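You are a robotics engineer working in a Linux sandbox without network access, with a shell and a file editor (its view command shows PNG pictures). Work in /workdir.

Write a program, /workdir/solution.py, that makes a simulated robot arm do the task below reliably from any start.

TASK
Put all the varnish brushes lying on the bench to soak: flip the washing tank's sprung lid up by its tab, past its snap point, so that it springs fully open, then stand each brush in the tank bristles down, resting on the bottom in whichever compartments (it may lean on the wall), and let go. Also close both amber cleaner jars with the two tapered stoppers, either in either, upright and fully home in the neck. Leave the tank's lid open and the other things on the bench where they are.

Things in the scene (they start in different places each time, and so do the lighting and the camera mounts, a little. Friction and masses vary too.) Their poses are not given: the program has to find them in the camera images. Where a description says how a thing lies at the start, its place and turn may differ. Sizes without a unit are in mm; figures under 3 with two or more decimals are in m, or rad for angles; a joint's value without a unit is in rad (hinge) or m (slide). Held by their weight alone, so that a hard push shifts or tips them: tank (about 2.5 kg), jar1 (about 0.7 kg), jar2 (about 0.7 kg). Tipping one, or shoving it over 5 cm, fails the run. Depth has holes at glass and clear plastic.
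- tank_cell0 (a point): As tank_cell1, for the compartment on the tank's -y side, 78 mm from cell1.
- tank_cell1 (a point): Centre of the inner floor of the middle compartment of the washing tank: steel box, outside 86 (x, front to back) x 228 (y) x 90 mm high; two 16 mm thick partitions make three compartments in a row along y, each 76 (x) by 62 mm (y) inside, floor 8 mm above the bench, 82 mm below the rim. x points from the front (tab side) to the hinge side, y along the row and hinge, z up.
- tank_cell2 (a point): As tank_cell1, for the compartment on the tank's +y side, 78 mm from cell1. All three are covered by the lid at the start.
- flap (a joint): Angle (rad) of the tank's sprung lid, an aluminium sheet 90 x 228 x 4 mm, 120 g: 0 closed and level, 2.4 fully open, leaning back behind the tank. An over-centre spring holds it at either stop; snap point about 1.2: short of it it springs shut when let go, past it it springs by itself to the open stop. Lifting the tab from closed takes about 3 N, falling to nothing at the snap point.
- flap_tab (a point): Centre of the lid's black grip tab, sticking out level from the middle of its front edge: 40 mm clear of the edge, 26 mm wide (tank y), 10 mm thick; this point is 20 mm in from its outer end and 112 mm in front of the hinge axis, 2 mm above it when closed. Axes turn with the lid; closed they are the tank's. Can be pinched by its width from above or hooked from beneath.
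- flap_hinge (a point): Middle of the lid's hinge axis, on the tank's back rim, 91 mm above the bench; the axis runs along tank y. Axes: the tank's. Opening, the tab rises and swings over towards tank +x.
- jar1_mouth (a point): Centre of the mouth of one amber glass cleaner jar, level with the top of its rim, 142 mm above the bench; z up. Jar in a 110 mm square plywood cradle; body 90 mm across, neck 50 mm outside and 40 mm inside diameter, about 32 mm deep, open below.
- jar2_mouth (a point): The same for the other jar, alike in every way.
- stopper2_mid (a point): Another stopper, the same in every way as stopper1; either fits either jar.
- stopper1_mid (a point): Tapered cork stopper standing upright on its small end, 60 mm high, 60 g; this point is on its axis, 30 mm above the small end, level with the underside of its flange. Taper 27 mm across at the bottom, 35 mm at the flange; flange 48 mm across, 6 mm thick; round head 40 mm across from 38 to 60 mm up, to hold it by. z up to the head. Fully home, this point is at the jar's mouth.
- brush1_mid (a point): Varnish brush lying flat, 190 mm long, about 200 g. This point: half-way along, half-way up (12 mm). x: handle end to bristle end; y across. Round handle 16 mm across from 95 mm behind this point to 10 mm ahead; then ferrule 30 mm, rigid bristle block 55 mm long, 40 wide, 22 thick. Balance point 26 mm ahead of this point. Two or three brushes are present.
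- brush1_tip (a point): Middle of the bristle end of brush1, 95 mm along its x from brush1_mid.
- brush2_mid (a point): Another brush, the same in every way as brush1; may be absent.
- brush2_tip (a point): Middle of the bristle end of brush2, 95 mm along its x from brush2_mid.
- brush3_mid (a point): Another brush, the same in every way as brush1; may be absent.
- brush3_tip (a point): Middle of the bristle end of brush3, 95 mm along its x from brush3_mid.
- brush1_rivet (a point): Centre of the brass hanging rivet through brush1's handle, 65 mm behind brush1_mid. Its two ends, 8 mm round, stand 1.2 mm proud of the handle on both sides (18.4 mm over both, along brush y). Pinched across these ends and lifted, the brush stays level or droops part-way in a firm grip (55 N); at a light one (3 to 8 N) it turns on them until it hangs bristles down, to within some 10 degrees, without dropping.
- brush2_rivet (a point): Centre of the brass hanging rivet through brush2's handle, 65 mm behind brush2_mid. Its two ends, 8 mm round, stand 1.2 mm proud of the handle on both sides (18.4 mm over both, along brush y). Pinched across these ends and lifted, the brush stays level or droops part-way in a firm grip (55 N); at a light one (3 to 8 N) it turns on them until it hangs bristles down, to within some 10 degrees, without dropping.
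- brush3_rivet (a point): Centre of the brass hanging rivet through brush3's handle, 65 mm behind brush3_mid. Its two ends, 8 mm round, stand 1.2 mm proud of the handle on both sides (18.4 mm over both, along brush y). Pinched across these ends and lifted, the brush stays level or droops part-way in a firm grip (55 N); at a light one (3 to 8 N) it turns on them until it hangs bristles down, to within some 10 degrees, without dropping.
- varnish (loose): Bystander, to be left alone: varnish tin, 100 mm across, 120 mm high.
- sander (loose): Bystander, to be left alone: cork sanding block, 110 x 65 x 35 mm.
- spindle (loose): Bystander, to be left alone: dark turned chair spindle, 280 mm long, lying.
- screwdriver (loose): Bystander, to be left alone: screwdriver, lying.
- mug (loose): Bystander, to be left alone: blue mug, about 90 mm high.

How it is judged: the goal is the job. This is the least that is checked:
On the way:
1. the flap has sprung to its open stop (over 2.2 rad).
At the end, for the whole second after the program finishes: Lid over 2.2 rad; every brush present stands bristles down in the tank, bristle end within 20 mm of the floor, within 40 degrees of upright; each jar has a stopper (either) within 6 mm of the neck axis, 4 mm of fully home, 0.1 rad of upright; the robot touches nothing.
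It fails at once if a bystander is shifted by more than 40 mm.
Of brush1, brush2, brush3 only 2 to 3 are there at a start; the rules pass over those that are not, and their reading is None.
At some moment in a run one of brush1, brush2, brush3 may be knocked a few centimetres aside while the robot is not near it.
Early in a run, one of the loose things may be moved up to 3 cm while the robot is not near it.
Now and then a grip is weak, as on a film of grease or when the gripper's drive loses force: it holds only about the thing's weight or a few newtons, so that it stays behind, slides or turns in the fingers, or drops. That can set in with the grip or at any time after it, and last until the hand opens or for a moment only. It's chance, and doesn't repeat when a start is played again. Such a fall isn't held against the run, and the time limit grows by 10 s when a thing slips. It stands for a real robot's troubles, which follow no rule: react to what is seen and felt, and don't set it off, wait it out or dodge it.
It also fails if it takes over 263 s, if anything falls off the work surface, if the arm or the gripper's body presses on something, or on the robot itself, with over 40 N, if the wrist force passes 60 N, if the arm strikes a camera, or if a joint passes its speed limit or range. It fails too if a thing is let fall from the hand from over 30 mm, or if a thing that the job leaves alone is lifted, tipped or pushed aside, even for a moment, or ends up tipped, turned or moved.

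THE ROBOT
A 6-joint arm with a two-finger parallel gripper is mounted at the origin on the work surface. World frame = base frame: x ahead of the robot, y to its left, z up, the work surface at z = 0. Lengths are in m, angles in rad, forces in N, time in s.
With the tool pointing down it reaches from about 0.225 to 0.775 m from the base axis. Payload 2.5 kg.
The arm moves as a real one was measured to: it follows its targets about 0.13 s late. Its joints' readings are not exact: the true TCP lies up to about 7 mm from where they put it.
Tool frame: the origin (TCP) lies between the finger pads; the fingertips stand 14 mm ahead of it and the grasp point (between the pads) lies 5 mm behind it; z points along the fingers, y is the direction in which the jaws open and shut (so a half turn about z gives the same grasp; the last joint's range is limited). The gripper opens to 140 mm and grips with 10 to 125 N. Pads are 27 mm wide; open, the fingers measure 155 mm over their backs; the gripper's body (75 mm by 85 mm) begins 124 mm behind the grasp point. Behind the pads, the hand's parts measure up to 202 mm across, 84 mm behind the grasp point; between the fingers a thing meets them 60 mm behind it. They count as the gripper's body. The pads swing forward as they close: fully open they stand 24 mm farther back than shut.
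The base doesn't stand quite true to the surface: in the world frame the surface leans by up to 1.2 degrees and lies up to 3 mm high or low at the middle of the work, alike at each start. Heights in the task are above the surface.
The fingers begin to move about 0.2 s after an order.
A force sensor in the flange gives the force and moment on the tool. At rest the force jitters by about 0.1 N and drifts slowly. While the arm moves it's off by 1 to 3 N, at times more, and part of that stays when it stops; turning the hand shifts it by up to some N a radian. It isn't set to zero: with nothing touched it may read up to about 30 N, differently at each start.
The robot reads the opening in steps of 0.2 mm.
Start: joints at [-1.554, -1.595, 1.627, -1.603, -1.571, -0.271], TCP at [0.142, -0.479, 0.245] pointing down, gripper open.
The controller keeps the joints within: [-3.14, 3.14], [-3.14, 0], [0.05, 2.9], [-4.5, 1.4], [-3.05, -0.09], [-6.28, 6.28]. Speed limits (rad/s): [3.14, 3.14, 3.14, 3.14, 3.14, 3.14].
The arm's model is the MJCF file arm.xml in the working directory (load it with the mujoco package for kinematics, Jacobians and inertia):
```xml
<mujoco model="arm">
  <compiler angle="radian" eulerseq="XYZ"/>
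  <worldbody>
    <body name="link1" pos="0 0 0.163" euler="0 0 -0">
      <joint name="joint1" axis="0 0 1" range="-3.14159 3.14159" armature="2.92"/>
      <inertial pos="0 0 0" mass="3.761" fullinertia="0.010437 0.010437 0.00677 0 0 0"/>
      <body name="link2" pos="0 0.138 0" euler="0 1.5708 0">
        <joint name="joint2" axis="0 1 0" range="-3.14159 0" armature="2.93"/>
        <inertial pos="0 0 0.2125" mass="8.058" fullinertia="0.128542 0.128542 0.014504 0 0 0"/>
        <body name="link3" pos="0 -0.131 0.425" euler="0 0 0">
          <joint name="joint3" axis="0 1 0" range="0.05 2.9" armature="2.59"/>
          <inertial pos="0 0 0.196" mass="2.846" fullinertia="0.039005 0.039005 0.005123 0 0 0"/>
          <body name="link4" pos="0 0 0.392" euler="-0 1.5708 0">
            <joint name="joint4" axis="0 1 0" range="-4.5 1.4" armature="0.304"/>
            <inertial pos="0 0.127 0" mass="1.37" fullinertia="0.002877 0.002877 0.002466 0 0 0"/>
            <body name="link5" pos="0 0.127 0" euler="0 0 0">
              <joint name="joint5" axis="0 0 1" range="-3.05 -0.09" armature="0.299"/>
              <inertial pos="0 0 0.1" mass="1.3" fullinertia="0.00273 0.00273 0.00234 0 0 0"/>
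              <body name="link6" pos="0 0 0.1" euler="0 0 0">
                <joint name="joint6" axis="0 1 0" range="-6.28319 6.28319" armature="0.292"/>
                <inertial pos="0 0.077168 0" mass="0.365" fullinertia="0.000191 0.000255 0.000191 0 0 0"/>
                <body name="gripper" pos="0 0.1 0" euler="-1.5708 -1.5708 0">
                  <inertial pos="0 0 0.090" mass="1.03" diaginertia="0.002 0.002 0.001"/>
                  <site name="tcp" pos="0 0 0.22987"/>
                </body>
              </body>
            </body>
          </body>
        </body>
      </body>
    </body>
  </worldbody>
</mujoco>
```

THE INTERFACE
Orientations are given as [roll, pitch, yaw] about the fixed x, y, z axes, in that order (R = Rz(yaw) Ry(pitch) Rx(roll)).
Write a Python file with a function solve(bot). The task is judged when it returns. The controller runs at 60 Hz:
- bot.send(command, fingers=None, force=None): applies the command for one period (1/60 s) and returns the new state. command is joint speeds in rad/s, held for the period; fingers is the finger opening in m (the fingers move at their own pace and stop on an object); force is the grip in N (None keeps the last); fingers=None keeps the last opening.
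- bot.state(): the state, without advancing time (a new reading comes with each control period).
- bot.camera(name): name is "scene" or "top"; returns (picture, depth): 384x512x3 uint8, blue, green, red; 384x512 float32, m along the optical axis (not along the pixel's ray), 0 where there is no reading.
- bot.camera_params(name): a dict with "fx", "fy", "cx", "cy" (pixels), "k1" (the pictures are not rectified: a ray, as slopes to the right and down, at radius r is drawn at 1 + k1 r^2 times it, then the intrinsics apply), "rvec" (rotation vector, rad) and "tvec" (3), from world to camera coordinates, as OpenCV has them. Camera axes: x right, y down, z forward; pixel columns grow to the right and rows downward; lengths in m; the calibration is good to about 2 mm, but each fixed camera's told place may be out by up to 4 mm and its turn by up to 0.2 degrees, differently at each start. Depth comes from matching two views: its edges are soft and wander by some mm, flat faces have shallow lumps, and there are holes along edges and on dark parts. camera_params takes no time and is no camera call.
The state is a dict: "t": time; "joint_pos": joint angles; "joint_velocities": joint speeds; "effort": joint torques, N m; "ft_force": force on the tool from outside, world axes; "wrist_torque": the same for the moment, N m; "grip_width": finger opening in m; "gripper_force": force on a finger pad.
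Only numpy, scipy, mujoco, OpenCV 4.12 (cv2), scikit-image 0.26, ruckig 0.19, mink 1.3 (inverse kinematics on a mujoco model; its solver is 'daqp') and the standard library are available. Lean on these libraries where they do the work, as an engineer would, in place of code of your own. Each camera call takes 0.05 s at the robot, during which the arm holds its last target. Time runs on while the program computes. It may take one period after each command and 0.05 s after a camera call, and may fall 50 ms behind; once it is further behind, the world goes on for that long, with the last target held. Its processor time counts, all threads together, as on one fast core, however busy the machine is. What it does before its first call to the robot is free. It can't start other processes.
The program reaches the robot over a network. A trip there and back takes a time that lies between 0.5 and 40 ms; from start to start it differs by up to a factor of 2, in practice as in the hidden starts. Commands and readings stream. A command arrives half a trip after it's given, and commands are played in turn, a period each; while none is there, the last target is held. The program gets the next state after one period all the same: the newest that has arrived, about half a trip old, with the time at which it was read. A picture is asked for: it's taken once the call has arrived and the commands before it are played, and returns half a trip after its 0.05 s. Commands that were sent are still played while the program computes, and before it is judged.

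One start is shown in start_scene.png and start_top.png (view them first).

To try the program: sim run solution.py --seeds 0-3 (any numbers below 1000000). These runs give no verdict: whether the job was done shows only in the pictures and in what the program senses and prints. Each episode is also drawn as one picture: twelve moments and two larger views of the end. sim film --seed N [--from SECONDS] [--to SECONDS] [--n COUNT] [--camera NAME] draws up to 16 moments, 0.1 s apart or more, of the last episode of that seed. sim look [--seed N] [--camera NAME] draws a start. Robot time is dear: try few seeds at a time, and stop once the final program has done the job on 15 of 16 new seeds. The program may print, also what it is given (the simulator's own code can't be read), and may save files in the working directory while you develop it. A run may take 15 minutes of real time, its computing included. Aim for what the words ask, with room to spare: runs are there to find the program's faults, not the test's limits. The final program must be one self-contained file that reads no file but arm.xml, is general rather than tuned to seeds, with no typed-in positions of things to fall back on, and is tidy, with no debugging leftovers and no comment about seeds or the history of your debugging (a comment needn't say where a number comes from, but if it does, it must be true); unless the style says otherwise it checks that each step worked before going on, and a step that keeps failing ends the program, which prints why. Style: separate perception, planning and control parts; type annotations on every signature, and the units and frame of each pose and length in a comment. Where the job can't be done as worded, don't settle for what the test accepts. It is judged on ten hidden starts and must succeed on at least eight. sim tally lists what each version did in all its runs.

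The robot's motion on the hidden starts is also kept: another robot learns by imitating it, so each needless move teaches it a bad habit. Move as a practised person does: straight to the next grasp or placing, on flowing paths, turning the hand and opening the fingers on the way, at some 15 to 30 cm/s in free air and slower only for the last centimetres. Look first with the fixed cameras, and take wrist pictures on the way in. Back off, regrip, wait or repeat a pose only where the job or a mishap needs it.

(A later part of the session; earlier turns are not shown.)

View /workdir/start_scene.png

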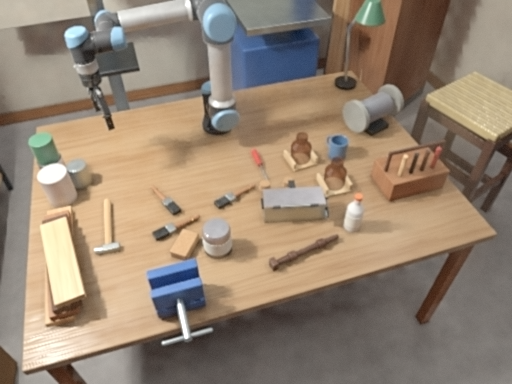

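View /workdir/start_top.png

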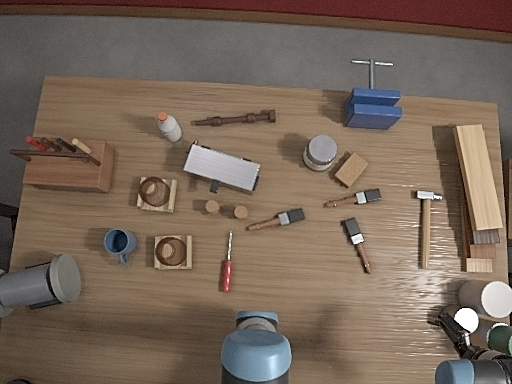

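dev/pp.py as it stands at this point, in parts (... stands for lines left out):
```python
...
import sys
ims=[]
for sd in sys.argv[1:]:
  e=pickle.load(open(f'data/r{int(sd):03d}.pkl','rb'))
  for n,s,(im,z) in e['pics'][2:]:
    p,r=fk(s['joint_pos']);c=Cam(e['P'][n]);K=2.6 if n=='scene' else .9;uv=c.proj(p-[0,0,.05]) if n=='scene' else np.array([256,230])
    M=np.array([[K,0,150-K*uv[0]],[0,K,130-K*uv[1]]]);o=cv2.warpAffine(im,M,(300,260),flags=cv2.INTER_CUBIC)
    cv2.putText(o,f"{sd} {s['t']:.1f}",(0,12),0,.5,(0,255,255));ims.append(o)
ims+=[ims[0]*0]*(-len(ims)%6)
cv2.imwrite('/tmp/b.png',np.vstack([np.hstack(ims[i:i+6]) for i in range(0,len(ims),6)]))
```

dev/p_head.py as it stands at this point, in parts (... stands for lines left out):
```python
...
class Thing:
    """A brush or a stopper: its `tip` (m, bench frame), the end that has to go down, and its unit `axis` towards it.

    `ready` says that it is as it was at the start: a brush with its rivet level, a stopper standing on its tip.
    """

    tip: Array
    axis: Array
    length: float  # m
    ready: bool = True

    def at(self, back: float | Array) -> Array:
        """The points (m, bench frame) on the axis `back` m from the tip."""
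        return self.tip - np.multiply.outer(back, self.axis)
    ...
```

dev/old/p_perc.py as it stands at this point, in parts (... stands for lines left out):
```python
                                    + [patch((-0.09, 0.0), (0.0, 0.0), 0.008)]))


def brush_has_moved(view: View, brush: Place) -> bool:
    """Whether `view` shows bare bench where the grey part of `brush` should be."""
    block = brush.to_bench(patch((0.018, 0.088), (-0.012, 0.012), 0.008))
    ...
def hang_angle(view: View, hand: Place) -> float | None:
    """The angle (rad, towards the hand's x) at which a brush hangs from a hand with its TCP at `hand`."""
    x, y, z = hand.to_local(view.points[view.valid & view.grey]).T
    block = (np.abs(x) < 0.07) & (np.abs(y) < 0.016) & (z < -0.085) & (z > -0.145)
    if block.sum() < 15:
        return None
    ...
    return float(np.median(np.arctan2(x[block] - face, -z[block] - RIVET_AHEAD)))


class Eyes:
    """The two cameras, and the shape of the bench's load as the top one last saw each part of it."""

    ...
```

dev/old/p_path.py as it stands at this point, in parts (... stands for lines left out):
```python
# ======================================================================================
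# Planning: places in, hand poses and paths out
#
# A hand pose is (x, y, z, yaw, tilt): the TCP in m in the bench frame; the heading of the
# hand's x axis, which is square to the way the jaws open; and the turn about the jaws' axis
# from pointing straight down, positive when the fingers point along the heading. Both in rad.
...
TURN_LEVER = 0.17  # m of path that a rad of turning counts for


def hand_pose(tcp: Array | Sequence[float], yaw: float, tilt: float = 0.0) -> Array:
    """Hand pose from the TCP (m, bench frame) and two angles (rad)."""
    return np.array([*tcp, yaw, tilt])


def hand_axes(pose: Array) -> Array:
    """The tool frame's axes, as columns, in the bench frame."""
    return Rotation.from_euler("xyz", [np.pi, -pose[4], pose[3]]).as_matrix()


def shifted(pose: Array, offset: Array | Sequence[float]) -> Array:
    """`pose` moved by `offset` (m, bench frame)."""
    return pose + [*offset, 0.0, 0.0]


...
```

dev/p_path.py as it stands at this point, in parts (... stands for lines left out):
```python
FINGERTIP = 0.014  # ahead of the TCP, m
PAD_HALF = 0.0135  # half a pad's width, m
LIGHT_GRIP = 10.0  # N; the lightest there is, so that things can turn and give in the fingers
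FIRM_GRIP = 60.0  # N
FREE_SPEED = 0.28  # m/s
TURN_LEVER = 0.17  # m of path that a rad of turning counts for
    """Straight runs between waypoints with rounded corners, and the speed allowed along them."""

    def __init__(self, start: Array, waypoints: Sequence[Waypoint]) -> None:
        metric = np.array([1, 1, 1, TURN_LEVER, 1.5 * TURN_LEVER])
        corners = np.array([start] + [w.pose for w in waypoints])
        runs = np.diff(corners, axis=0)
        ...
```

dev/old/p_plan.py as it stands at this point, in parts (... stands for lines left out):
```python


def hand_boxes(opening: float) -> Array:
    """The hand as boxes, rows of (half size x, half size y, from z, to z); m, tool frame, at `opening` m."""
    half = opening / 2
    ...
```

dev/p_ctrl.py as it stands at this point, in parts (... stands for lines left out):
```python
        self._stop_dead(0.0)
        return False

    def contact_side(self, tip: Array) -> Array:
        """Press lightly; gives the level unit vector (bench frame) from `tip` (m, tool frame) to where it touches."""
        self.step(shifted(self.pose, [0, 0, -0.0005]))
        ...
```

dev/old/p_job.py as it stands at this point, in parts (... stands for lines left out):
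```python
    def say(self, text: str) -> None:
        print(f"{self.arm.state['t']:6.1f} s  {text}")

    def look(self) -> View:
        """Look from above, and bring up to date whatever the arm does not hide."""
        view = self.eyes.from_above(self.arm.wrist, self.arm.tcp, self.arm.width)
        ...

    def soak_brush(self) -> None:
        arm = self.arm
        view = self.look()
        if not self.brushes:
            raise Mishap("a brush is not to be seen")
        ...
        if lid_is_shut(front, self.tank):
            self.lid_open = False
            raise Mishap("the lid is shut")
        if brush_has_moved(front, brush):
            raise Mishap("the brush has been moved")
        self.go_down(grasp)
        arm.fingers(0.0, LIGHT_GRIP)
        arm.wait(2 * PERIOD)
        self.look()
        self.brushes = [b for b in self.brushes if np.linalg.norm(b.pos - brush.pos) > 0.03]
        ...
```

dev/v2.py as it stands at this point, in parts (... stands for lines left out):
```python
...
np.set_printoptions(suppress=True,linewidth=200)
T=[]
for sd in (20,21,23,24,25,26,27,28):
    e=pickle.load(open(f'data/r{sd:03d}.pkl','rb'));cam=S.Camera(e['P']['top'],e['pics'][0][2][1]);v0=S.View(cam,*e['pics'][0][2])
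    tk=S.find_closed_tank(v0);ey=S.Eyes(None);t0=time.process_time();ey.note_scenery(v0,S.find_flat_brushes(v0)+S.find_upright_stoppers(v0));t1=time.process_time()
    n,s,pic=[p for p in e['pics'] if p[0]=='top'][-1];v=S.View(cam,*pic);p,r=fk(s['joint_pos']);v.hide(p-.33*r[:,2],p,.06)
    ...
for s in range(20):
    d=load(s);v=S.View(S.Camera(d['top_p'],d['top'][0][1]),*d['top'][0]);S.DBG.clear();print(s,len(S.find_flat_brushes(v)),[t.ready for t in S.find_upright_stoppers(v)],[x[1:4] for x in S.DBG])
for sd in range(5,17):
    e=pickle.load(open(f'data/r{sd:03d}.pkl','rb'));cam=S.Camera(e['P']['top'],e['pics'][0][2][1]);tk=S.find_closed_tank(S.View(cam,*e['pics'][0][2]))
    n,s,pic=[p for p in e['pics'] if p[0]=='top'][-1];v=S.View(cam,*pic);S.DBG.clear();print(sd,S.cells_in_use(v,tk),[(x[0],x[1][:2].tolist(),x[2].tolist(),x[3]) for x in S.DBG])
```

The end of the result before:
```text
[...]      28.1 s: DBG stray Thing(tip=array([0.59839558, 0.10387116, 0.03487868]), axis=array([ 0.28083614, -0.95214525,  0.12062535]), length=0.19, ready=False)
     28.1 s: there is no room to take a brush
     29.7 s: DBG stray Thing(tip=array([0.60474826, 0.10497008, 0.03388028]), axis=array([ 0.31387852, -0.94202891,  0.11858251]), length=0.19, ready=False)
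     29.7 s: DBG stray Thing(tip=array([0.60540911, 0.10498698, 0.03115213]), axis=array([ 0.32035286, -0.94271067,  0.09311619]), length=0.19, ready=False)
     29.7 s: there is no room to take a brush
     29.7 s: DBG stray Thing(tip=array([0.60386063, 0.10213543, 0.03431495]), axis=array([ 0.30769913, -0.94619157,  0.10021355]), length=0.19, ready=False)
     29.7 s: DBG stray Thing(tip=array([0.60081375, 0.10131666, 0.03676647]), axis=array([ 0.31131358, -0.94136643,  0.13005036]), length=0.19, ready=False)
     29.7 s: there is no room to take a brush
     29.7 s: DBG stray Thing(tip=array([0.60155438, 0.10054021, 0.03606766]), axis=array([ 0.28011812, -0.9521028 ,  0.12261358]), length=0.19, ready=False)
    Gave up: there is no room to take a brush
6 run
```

```bash
cd /workdir; cat > dev/tops.py <<'E'
from common import *
import sys
T=[]
for a in sys.argv[1:]:
    sd,t=a.split(':');e=pickle.load(open(f'data/r{int(sd):03d}.pkl','rb'))
    n,s,pic=min([p for p in e['pics'] if p[0]=='top'],key=lambda p:abs(p[1]['t']-float(t)))
    im=cv2.resize(pic[0][110:300,110:390],None,fx=2.8,fy=2.8,interpolation=cv2.INTER_CUBIC);cv2.putText(im,a,(5,20),0,.7,(0,255,255),2);T.append(im)
T+=[T[0]*0]*(len(T)%2)
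cv2.imwrite('/tmp/b.png',np.vstack([np.hstack(T[i:i+2]) for i in range(0,len(T),2)]))
E
python dev/tops.py 30:26 35:27 32:16 32:64.5 31:14.6 33:15; python dev/pl.py 32 66 86
```

View /tmp/b.png

View /tmp/a.png

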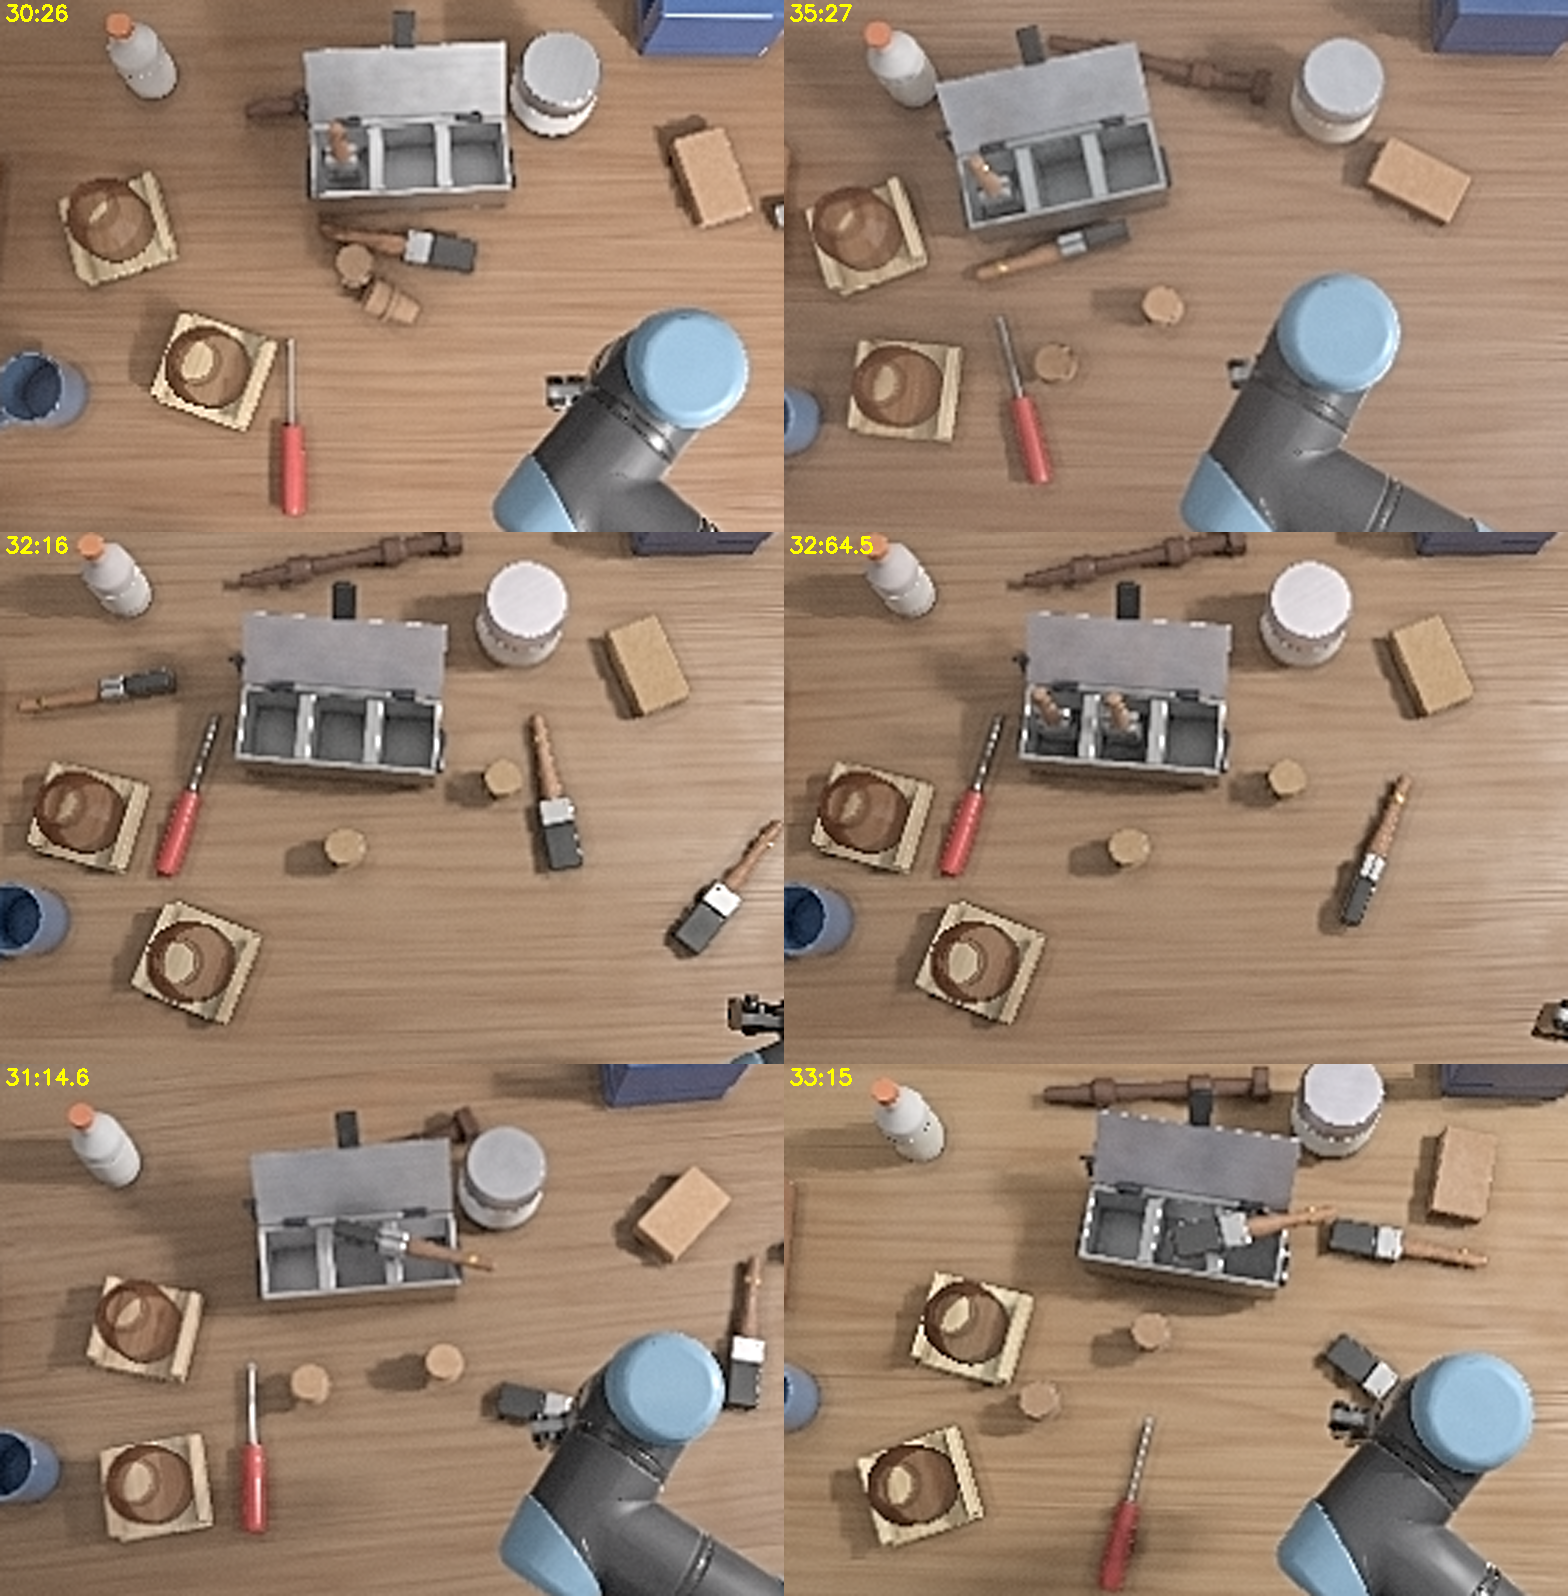

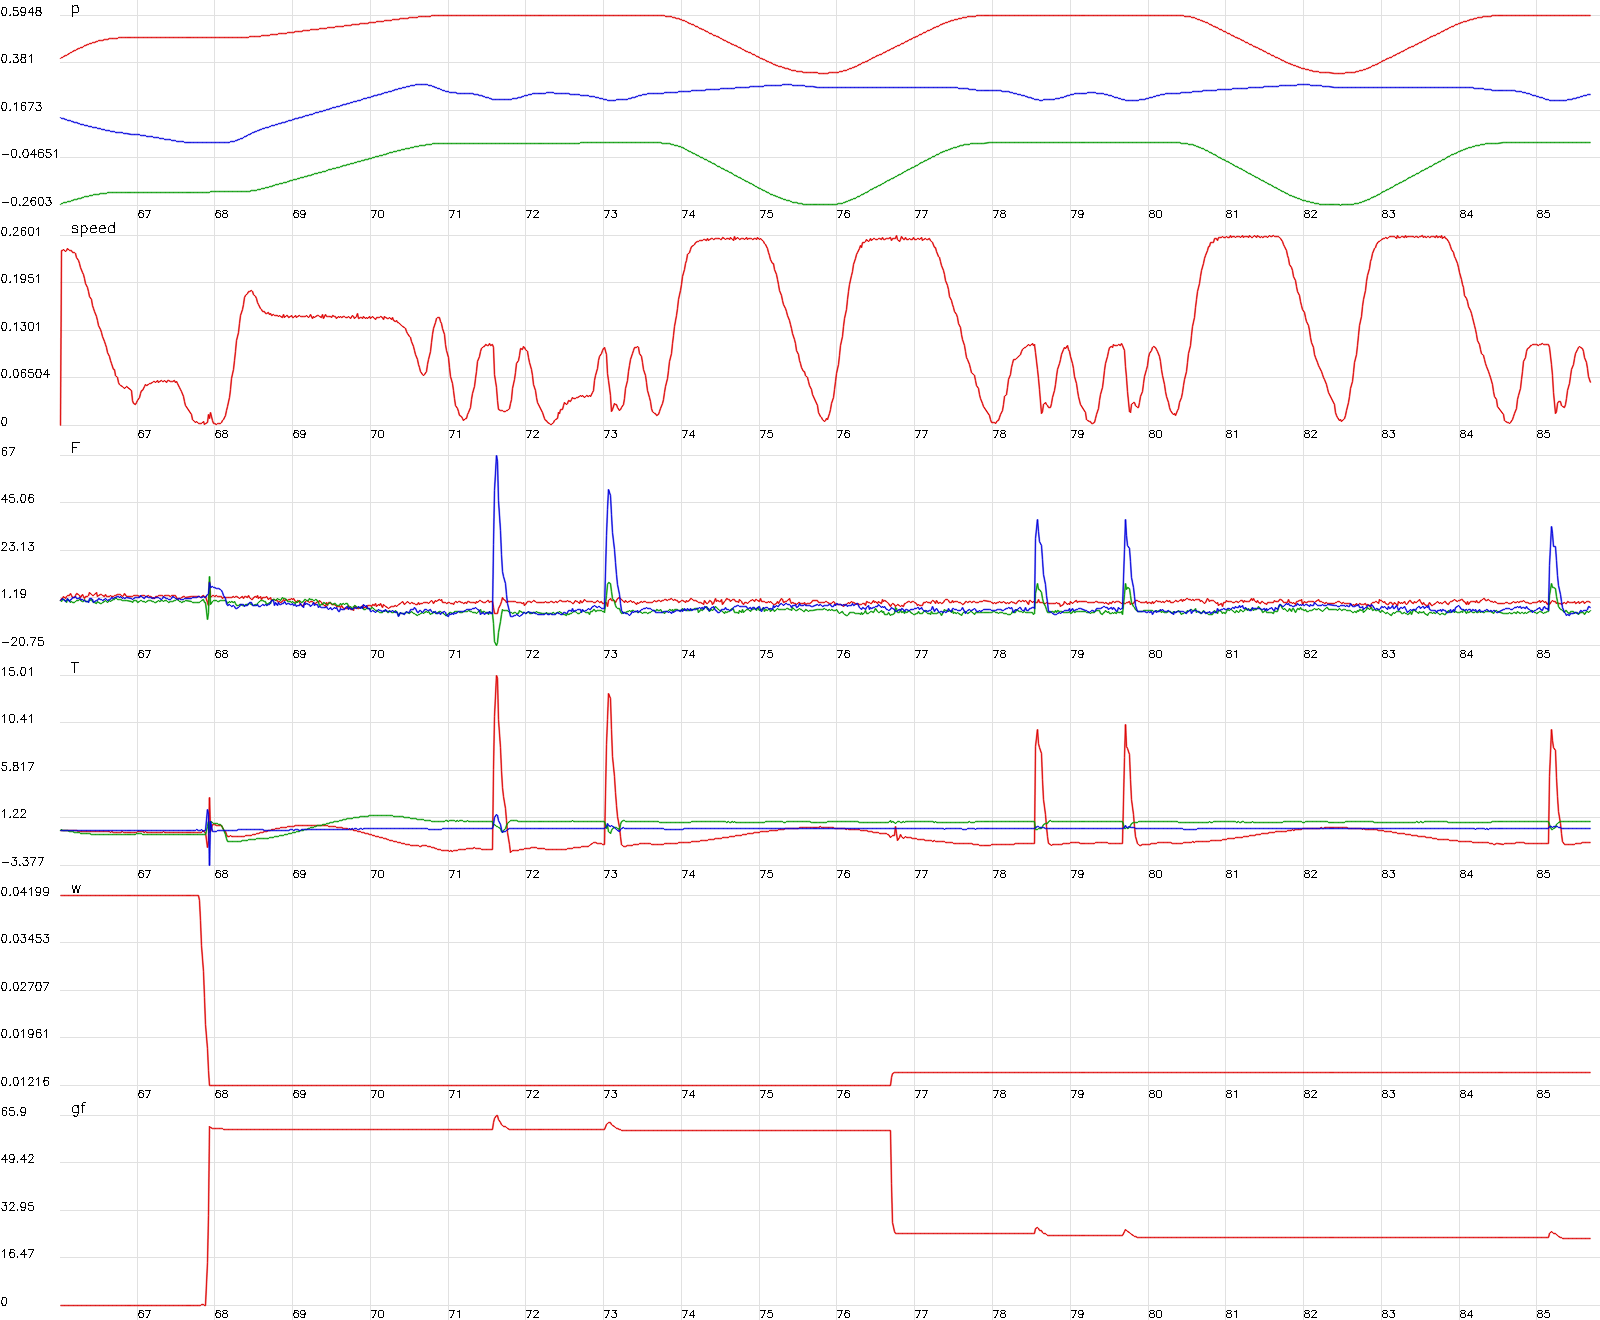

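```bash
cd /workdir; python - <<'E'
def edit(fn,*pairs):
    s=open(fn).read()
    for p in pairs:
        if len(p)==2:
            assert p[0] in s,(fn,p[0]);s=s.replace(p[0],p[1])
        else:
            a=s.index(p[0]);b=s.index(p[1],a);s=s[:a]+p[2]+s[b:]
    open(fn,'w').write(s)
edit('dev/p_head.py',
('''    `ready` says that it is as it was at the start: a brush with its rivet level, a stopper standing on its tip.
''','''    `ready` says that it is as at the start: a brush flat on the bench, a stopper standing on its tip.
    `on_edge` says that a brush rests on the narrow side of its block.
'''),("    ready: bool = True\n","    ready: bool = True\n    on_edge: bool = False\n"))
edit('dev/p_perc.py',
("    score -= np.abs(heights - np.outer","    DBG.append(('stray'",'''    score -= np.abs(heights - np.outer(line[0], spine[:, 0]) - line[1][:, None]).mean(1) / 0.02
    score -= (heights - view.sample(view.height, placed(spine, origins, yaws))).mean(1) / 0.025
'''),("score.max() < 1.7","score.max() < 1.55"),
("    tops = view.sample(crest, frame.to_bench(spine))","def brush_has_moved",'''    stations = patch((-0.07, -0.015), (0.0, 0.0), 0.0)
    slope, level = np.polyfit(stations[:, 0], view.sample(crest, frame.to_bench(stations)), 1)
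    middle = level - 0.04 * slope - 0.007  # height of the axis 40 mm behind the joint
    slope = 0.0 if -0.1 < slope < 0.3 else slope - 0.1  # a level handle reads about 0.1, being tapered
    heights = np.maximum(middle + slope * np.array([0.04, -0.03]), BRUSH_HALF_THICK)
    rays = frame.to_bench([[0.0, 0, 0], [-0.07, 0, 0]]) - view.camera.pos
    joint, behind = view.camera.pos + rays * ((heights - view.camera.pos[2]) / rays[:, 2])[:, None]
    axis = (joint - behind) / np.linalg.norm(joint - behind)
    block_top = np.median(view.sample(crest, frame.to_bench(patch((0.02, 0.06), (0.0, 0.0), 0.0))))
    rise = block_top - middle - 0.08 * slope  # of the block above the axis
    DBG.append((slope, middle, rise))  # DBG
    return Thing(joint + BRUSH_BLOCK * axis, axis, BRUSH_LENGTH, ready=False, on_edge=bool(rise > 0.0185))


'''),
("    sideways = np.outer(","    bare = ",'''    block = Place(brush.tip, bearing(brush.axis)).to_bench(patch((-0.077, -0.007), (-0.012, 0.012), 0.008))
'''),("where the grey block of `brush` should be","where the grey block of the flat `brush` should be"),
("    block = (np.abs(x) < 0.07)","class Eyes",'''    radius = np.hypot(x, z)
    block = (np.abs(y) < 0.016) & (radius > 0.080) & (radius < 0.142) & (z < -0.05)
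    if block.sum() < 15:
        return None
    face = BRUSH_HALF_THICK * np.sign(pivot.to_local(view.camera.pos)[0])
    return float(np.median(np.arctan2(x[block], -z[block]) - face / radius[block]))


'''),
("        if not (0.04 < length < 0.08 and 0.022 < width < 0.06 and in_reach(box.pos)):","        if not (0.04 < length < 0.08 and 0.022 < width < 0.06 and in_reach(box.pos)\n                and np.percentile(view.height[mask], 80) > 0.0385):"),
)
edit('dev/p_path.py',
("# A hand pose is","# ====",'''# A hand pose is (x, y, z, yaw, tilt, roll). x, y, z: the TCP; m, bench frame. yaw: the heading
# of the tool's x axis, which is square to the way the jaws open. tilt: the turn about the jaws'
# axis from pointing straight down, positive when the fingers point along the heading. roll: a
# further turn about the heading. The angles are in rad.
'''),
("tilt: float = 0.0) -> Array:","tilt: float = 0.0, roll: float = 0.0) -> Array:"),("and two angles","and three angles"),("[*tcp, yaw, tilt]","[*tcp, yaw, tilt, roll]"),
('Rotation.from_euler("xyz", [np.pi, -pose[4], pose[3]]).as_matrix()','Rotation.from_euler("ZXY", [pose[3], pose[5], -pose[4]]).as_matrix() * [1, -1, -1]'),
("[*offset, 0.0, 0.0]","[*offset, 0.0, 0.0, 0.0]"),("1.5 * TURN_LEVER]","1.5 * TURN_LEVER, 1.5 * TURN_LEVER]"),("FIRM_GRIP = 60.0","FIRM_GRIP = 40.0"))
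edit('dev/p_plan.py',
("slope: float = 0.0) -> Array:","slope: float = 0.0, roll: float = 0.0) -> Array:"),("yaw, slope - self.angle)","yaw, slope - self.angle, roll)"),
("def lowest_tcp","def hand_boxes",'''def lowest_tcp(pose: Array, opening: float) -> float:
    """The TCP height (m) at which the fingertips just clear the bench, turned as in `pose` and `opening` m open."""
    return 0.0025 + float(np.abs(hand_axes(pose)[2]) @ [PAD_HALF, opening / 2 + 0.008, FINGERTIP])


'''),
("    def _grasps(","    def _can_do",'''    def _grasps(self, thing: Thing, backs: Sequence[float], leans: Sequence[float], openings: Sequence[float],
                width: float, grip: float, rolls: Sequence[float] = (0.0,)) -> Iterator[Grasp]:
        """The grasps that have room, in the order of the options.

        They are `backs` m from the tip, with the fingers pointing `leans` rad towards it and rolled by
        `rolls` rad, and come in `openings` m open; `width` (m) and `grip` (N) are those of the closed hand.
        """
        others = self._others(thing)
        if abs(thing.axis[2]) < 0.95:
            headings = [bearing(thing.axis)]
        else:
            headings = self._pose[3] + np.radians(sorted(range(-165, 181, 15), key=abs))
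        for roll, lean, back, towards, opening in product(rolls, leans, backs, headings, openings):
            yaw = nearest_yaw(towards, self._pose[3])
            pose = hand_pose(thing.at(back), yaw, lean * np.sign(np.cos(yaw - towards)), roll)
            lift = max(lowest_tcp(pose, opening) - pose[2], 0.0)
            pose = shifted(pose, -lift * (DOWN + np.tan(roll) * heading(yaw + np.pi / 2)))
            point, axis = np.array([thing.at(back) - pose[:3], thing.axis]) @ hand_axes(pose)
            if point[2] < FINGERTIP - 0.0035 and (gap := clearance(pose, opening, others)) > self.LEAST_GAP:
                hold = Hold(point, back, float(np.arctan2(axis[0], axis[2])), 0.025)
                yield Grasp(thing, pose, opening, width, grip, hold, gap)

'''),
("    def _turn_upright(","    def _lay_aside",'''    def _turn_upright(self, grasps: Iterable[Grasp], tip: Array) -> Plan | None:
        """The first of `grasps` with which the hand can stand the thing on `tip` (m, bench frame)."""
        for grasp, turn in product(grasps, np.radians(sorted(range(-150, 181, 30), key=abs))):
            yaw = nearest_yaw(grasp.pose[3] + turn, grasp.pose[3], 2 * np.pi)
            end = grasp.hold.pose(tip, yaw)
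            if clearance(end, grasp.opening, self._others(grasp.thing)) > 0.005 and self._can_do(grasp, end):
                return Plan(grasp, yaw)
        return None

'''),
("            spots = [Place","            for spot",'''            roll = grasp.pose[5] - np.copysign(0.8, grasp.pose[5]) * grasp.thing.on_edge  # enough to topple it
            spots = [Place(radius * heading(angle), angle)
                     for radius in (0.33, 0.4) for angle in np.arange(-1.0, 0.7, 0.15)]
'''),
("end = hold.pose(spot.pos - 0.024 * DOWN, yaw, slope)","end = hold.pose(spot.pos - 0.024 * DOWN, yaw, slope, roll)\n                end[2] = max(end[2], lowest_tcp(end, grasp.opening))"),
("    def turn_brush(","    def take_stopper",'''    def move_brush(self, brush: Thing, tank: Place) -> Plan | None:
        """Take a brush firmly by the handle, to lay it flat where its rivet can be pinched."""
        return self._lay_aside(self._grasps(brush, (0.105, 0.125, 0.15), (0, -0.3, 0.3, -0.6, 0.6), (0.042, 0.03),
                                            0.0135, FIRM_GRIP, (0, 0.2, -0.2, 0.45, -0.45)))

'''.replace(", tank: Place","")),
('''0.0382, LIGHT_GRIP),
                                   foot, np.radians(np.arange(0, 360, 30)))''','''0.0382, LIGHT_GRIP), foot)'''),
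)
edit('dev/p_ctrl.py',("    def contact_side","    def pinch",""))
edit('dev/p_job.py',
("def look(self, for_strays: bool = False)","def look(self)"),("flat, for_strays)","flat)"),("(view, for_strays)","(view)"),(", for_strays: bool)",")"),
("while for_strays and len","while len"),("self.look(for_strays=True)","self.look()"),
("self.look(for_strays=any(not brush.ready or brush.tip[2] != BRUSH_HALF_THICK for brush in self.brushes))","self.look()"),
("self.look(for_strays=any(not stopper.ready for stopper in self.stoppers))","self.look()"),
("        hidden = [old for old in self.brushes if not view.shows(old.outline()) and not brush_has_moved(view, old)]","        hidden = [old for old in self.brushes\n                  if not view.shows(old.outline()) and not (old.ready and brush_has_moved(view, old))]"),
("        if for_strays and len(seen)","        for s in seen:  # DBG",'''        seen = [stopper for stopper in seen if view.shows(stopper.outline())]
        hidden = [old for old in self.stoppers if not view.shows(old.outline())]
        if len(seen + hidden) < self.jars_left:
            seen += [stopper for stopper in find_lying_stoppers(view, self.eyes.fresh(view, self.brushes + seen))
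                     if view.shows(stopper.outline())
                     and np.linalg.norm(self.jars - stopper.at(STOPPER_SEAT), axis=1).min() > 0.075]
'''),("merged(seen, [old for old in self.stoppers if not view.shows(old.outline())], self.jars_left)","merged(seen, hidden, self.jars_left)"),
("[1, 1, 0, 0.1, 0.1]","[1, 1, 0, 0.1, 0.1, 0.1]"),
("stayed = grasp.hangs and grasp.thing.tip[2] < 0.015 and","stayed = grasp.hangs and"),
("max(end[2] - 0.016, lowest_tcp(end[4]))","max(end[2] - 0.016, lowest_tcp(end, grasp.opening))"),
("        planner, foot = self.planner(), self.tank.to_bench([0, CELLS[cell], TANK_FLOOR])\n","        planner = self.planner()\n"),
("planner.turn_brush(brush, self.tank, foot)","planner.move_brush(brush)"),
("        if plan is None:\n            raise Mishap(\"there is no room to take a brush\" if brushes else \"a brush is not to be seen\")\n",
'''        if not brushes:
            raise Mishap("a brush is not to be seen")
        if plan is None:
            self.stoppers_first = True
            raise Mishap("there is no room to take a brush", look_again=not self.jars_left)
'''),
("        if brush_has_moved(front,","        if plan.grasp.thing.ready and brush_has_moved(front,"),
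("        self.misjudged: list","        self.stoppers_first = False  # they may be in the way of a brush\n        self.misjudged: list"),
("        if self.brushes_left > 0:\n","        if self.brushes_left > 0 and not (self.stoppers_first and self.jars_left):\n"),
("        if self.brushes_left:\n            return len","        if self.next_step() == self.soak_brush:\n            return len"),
("        def over(height","        if self.carry(",'''        def over(height: float) -> Array:
            """The hand pose that has the tip at `height` m over the compartment, as plumb as a modest tilt makes it."""
            slope = hold.angle - np.clip(hold.angle, -0.35, 0.35)
            return hold.pose(self.tank.to_bench([0, CELLS[cell], height]), plan.yaw, slope)

'''),("until=lambda: grasp.hangs and arm.width","until=lambda: arm.width"),("        arm.fingers(0.0, LIGHT_GRIP)\n        for attempt","        for attempt"),
("            if grasp.hangs or attempt:","            floor = over",'''            pivot = Place(arm.tcp + hand_axes(arm.pose) @ hold.point, plan.yaw)
            angle = hang_angle(self.eyes.from_front(), pivot) or 0.0
            self.say(f"DBG angle {angle:.3f} hold {hold.angle:.2f}")
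            # The grip is springy, so the brush follows a tilt of the hand only in part.
            hold = replace(hold, angle=1.1 * angle - arm.pose[4])
            entry = over(RIM_HEIGHT)
            entry[2] = max(arm.pose[2] - 0.018, entry[2] + 0.006)
            arm.follow([Waypoint(entry, 0.14)], end_speed=0.07)
'''),
("        for _ in range(TRIES):\n            touched = arm.feel_down(home","    def withdraw",'''        # Should it land on the rim, try a ring of spots, each within the neck's play of the middle one.
        ring = [0.008 * heading(plan.yaw + np.radians(degrees)) for degrees in (0, 180, 120, 60, 300, 240)]
        for offset in [*ring, None]:
            touched = arm.feel_down(home[2] - 0.01, home[2] + 0.003, 0.04, lambda: self.dropped(grasp), give_way=True)
            self.say(f"DBG home {touched} {(arm.tcp[2] - home[2]) * 1e3:.1f} w {arm.width:.4f} gave {((arm.pose - above)[:2] * 1e3).round(1)}")
            if self.dropped(grasp):
                arm.release(0.06)
                raise Mishap("it slipped out of the fingers")
            if arm.tcp[2] < home[2] + 0.021:
                arm.release(0.06)
                self.jar_closed[k] = True
                return
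            if offset is None:
                raise JobFailed("a stopper does not go into its jar")
            self.say("the stopper met the rim")
            lifted = shifted(arm.pose, [0, 0, 0.006])
            arm.follow([Waypoint(lifted, 0.05, 0.003), Waypoint(shifted(above, offset + [0, 0, lifted[2] - above[2]]), 0.05)])
            arm.wait(0.25)

'''),
)
open('dev/edit.py','w').write('''def edit(fn,*pairs):
    s=open(fn).read()
    for p in pairs:
        if len(p)==2:
            assert p[0] in s,(fn,p[0]);s=s.replace(p[0],p[1])
        else:
            a=s.index(p[0]);b=s.index(p[1],a);s=s[:a]+p[2]+s[b:]
    open(fn,'w').write(s)
''')
E
cat dev/p_head.py dev/p_perc.py dev/p_path.py dev/p_plan.py dev/p_ctrl.py dev/p_job.py > dev/perc.py
cat > dev/v2.py <<'E'
from common import *
import perc as S,sys,time,mujoco
np.set_printoptions(suppress=True,linewidth=200,precision=3)
T=[];model=mujoco.MjModel.from_xml_path('arm.xml')
for sd,t in ((20,99),(21,99),(23,99),(25,99),(26,99),(27,99),(28,99),(30,26),(35,27),(32,16),(32,64.5),(31,14.6),(33,15),(24,99)):
    e=pickle.load(open(f'data/r{sd:03d}.pkl','rb'));cam=S.Camera(e['P']['top'],e['pics'][0][2][1]);v0=S.View(cam,*e['pics'][0][2])
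    tk=S.find_closed_tank(v0);ey=S.Eyes(None);ey._first=v0;J=S.find_jars(v0)
    n,s,pic=min([p for p in e['pics'] if p[0]=='top'],key=lambda p:abs(p[1]['t']-t));v=S.View(cam,*pic);p,r=fk(s['joint_pos']);v.hide(p-.33*r[:,2],p,.06)
    ey._tops=np.where(v.valid[...,None],v.points,0)
    B=[b for b in S.find_flat_brushes(v) if np.any(abs(tk.to_local(b.at(.04))[:2])>S.LID_HALF)];S.DBG.clear()
    for k in range(3):
        b=S.find_stray_brush(v,ey.fresh(v,B))
        if b is None: break
        B.append(b)
    print(sd,np.round([x for x in S.DBG if len(x)==3],3).tolist(),[round(float(x[1]),2) for x in S.DBG if len(x)==2])
    St=S.find_upright_stoppers(v);St+=S.find_lying_stoppers(v,ey.fresh(v,B+St))
    obs=np.vstack([ey.tops()]+[j+S.circle(r,h) for j in J for h,r in S.JAR_PROFILE[1:]])
    yaw=S.nearest_yaw(S.bearing(r[:,0]),s['joint_pos'][0]-s['joint_pos'][5],2*np.pi)
    P=S.Planner(model,s['joint_pos'],S.hand_pose(p,yaw),obs)
    for b in B+St:
        t0=time.process_time()
        pl=(P.pinch_rivet(b,tk) or P.move_brush(b)) if b.length>.1 else (P.take_stopper(b,J[0]+[0,0,.112]) or P.turn_stopper(b,J[0]+[0,0,.112]))
        if not b.ready or pl is None or pl.lay_down is not None: print('   ',b.length,b.tip,b.ready,b.on_edge,pl and (pl.grasp.pose[2:],pl.grasp.opening,round(pl.grasp.gap,3),pl.lay_down),round(time.process_time()-t0,2))
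    im=cv2.resize(pic[0],None,fx=2.5,fy=2.5,interpolation=cv2.INTER_CUBIC)
    for t in B+St:
        a,b=((cam.project(t.at(np.array([t.length,0])))+.5)*2.5).astype(int);cv2.arrowedLine(im,a,b,(0,255,0) if t.ready else (255,255,0) if t.on_edge else (255,0,255),1,cv2.LINE_AA)
    T.append(im[330:720,300:930])
T+=[T[0]*0]*(-len(T)%3)
cv2.imwrite('/tmp/b.png',np.vstack([np.hstack(T[i:i+3]) for i in range(0,len(T),3)]))
E
python dev/v2.py
```

View /tmp/b.png

```text
20 [] [-0.83]
21 [] [1.46]
    0.06 [0.572 0.238 0.024] False False None 0.02
    0.06 [0.512 0.283 0.024] False False (array([0.024, 2.065, 0.   , 0.   ]), 0.07, 0.003, array([0.424, 0.086, 0.024, 0.2  , 0.   , 0.   ])) 0.07
23 [[0.0, 0.093, 0.018]] [2.19]
    0.19 [0.665 0.082 0.093] False False (array([ 0.093, -1.676,  0.   ,  0.   ]), 0.042, 0.01, array([ 0.431, -0.264,  0.024, -3.692,  0.   ,  0.   ])) 0.07
    0.06 [0.57  0.207 0.024] False False None 0.02
25 [] [0.95]
    0.19 [ 0.562 -0.19   0.011] True False (array([0.016, 2.032, 0.   , 0.   ]), 0.042, 0.046, array([ 0.465, -0.197,  0.03 ,  2.742,  0.   ,  0.   ])) 0.05
26 [[0.0, 0.096, 0.016]] [2.15]
    0.19 [ 0.683 -0.032  0.096] False False (array([0.096, 1.222, 0.   , 0.   ]), 0.042, 0.009, array([ 0.465, -0.197,  0.024,  2.742,  0.   ,  0.   ])) 0.05
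    0.06 [0.564 0.173 0.024] False False (array([ 0.024, -1.607,  0.   ,  0.   ]), 0.07, 0.006, array([ 0.399, -0.169,  0.024, -3.542,  0.   ,  0.   ])) 0.06
    0.06 [ 0.414 -0.036  0.024] False False (array([ 0.024, -1.511,  0.75 ,  0.   ]), 0.066, 0.05, None) 0.06
27 [[0.0, 0.021, 0.022]] [1.76, 0.59]
    0.19 [ 0.645 -0.226  0.011] True False None 0.07
    0.19 [ 0.551 -0.017  0.021] False True (array([ 0.021, -1.257,  0.   ,  0.   ]), 0.042, 0.004, array([ 0.448, -0.274,  0.033, -3.692,  0.   , -0.8  ])) 0.06
    0.06 [0.622 0.186 0.024] False False None 0.02
    0.06 [0.296 0.167 0.024] False False (array([ 0.024, -0.557, -0.75 ,  0.   ]), 0.066, 0.029, None) 0.06
28 [[-0.546, 0.056, 0.028]] [1.98]
    0.19 [ 0.606 -0.3    0.011] True False None 0.06
    0.19 [ 0.433 -0.158 -0.006] False True None 0.46
30 [] []
    0.19 [ 0.567 -0.058  0.011] True False None 0.08
    0.06 [0.499 0.017 0.024] False False (array([0.024, 1.122, 0.   , 0.   ]), 0.07, 0.014, array([0.432, 0.022, 0.024, 0.05 , 0.   , 0.   ])) 0.05
35 [[0.0, 0.02, 0.024]] [2.04, -0.8]
    0.19 [0.605 0.102 0.02 ] False True (array([ 0.021, -1.222,  0.   ,  0.2  ]), 0.03, 0.004, array([ 0.547, -0.055,  0.027, -3.242,  0.   , -0.6  ])) 0.1
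32 [[0.0, 0.019, 0.02]] [1.99]
    0.19 [0.685 0.309 0.019] False True (array([ 0.019, -1.396,  0.   ,  0.   ]), 0.042, 0.043, array([ 0.235, -0.366,  0.033, -4.142,  0.   , -0.8  ])) 0.08
32 [[0.0, 0.019, 0.023]] [2.23]
    0.19 [ 0.374 -0.157  0.019] False True (array([ 0.019, -3.56 ,  0.   ,  0.   ]), 0.042, 0.05, array([ 0.465, -0.197,  0.033, -3.542,  0.   , -0.8  ])) 0.03
31 [[0.0, 0.11, 0.019], [0.0, 0.013, -0.013]] [2.18, 2.1, -0.92]
    0.19 [0.68  0.084 0.11 ] False True (array([0.11 , 1.187, 0.   , 0.   ]), 0.042, 0.012, array([ 0.465, -0.197,  0.033,  2.742,  0.   , -0.8  ])) 0.05
    0.19 [ 0.434 -0.375  0.013] False False (array([ 0.017, -0.279,  0.   ,  0.   ]), 0.042, 0.05, array([ 0.386, -0.325,  0.028, -0.7  ,  0.   ,  0.   ])) 0.04
33 [[0.0, 0.1, 0.016]] [2.26, -0.67]
    0.19 [0.615 0.058 0.1  ] False False (array([ 0.1  , -1.361,  0.   ,  0.   ]), 0.042, 0.004, array([ 0.469, -0.287,  0.024, -0.55 ,  0.   ,  0.   ])) 0.06
24 [] [-0.57]
    0.06 [0.511 0.203 0.024] False False (array([ 0.024, -0.509,  0.   ,  0.   ]), 0.07, 0.033, array([ 0.424,  0.086,  0.024, -2.942,  0.   ,  0.   ])) 0.06
    0.06 [0.33  0.066 0.024] False False (array([ 0.024, -0.696,  0.   ,  0.   ]), 0.07, 0.047, array([ 0.356,  0.072,  0.024, -2.942,  0.   ,  0.   ])) 0.39
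```

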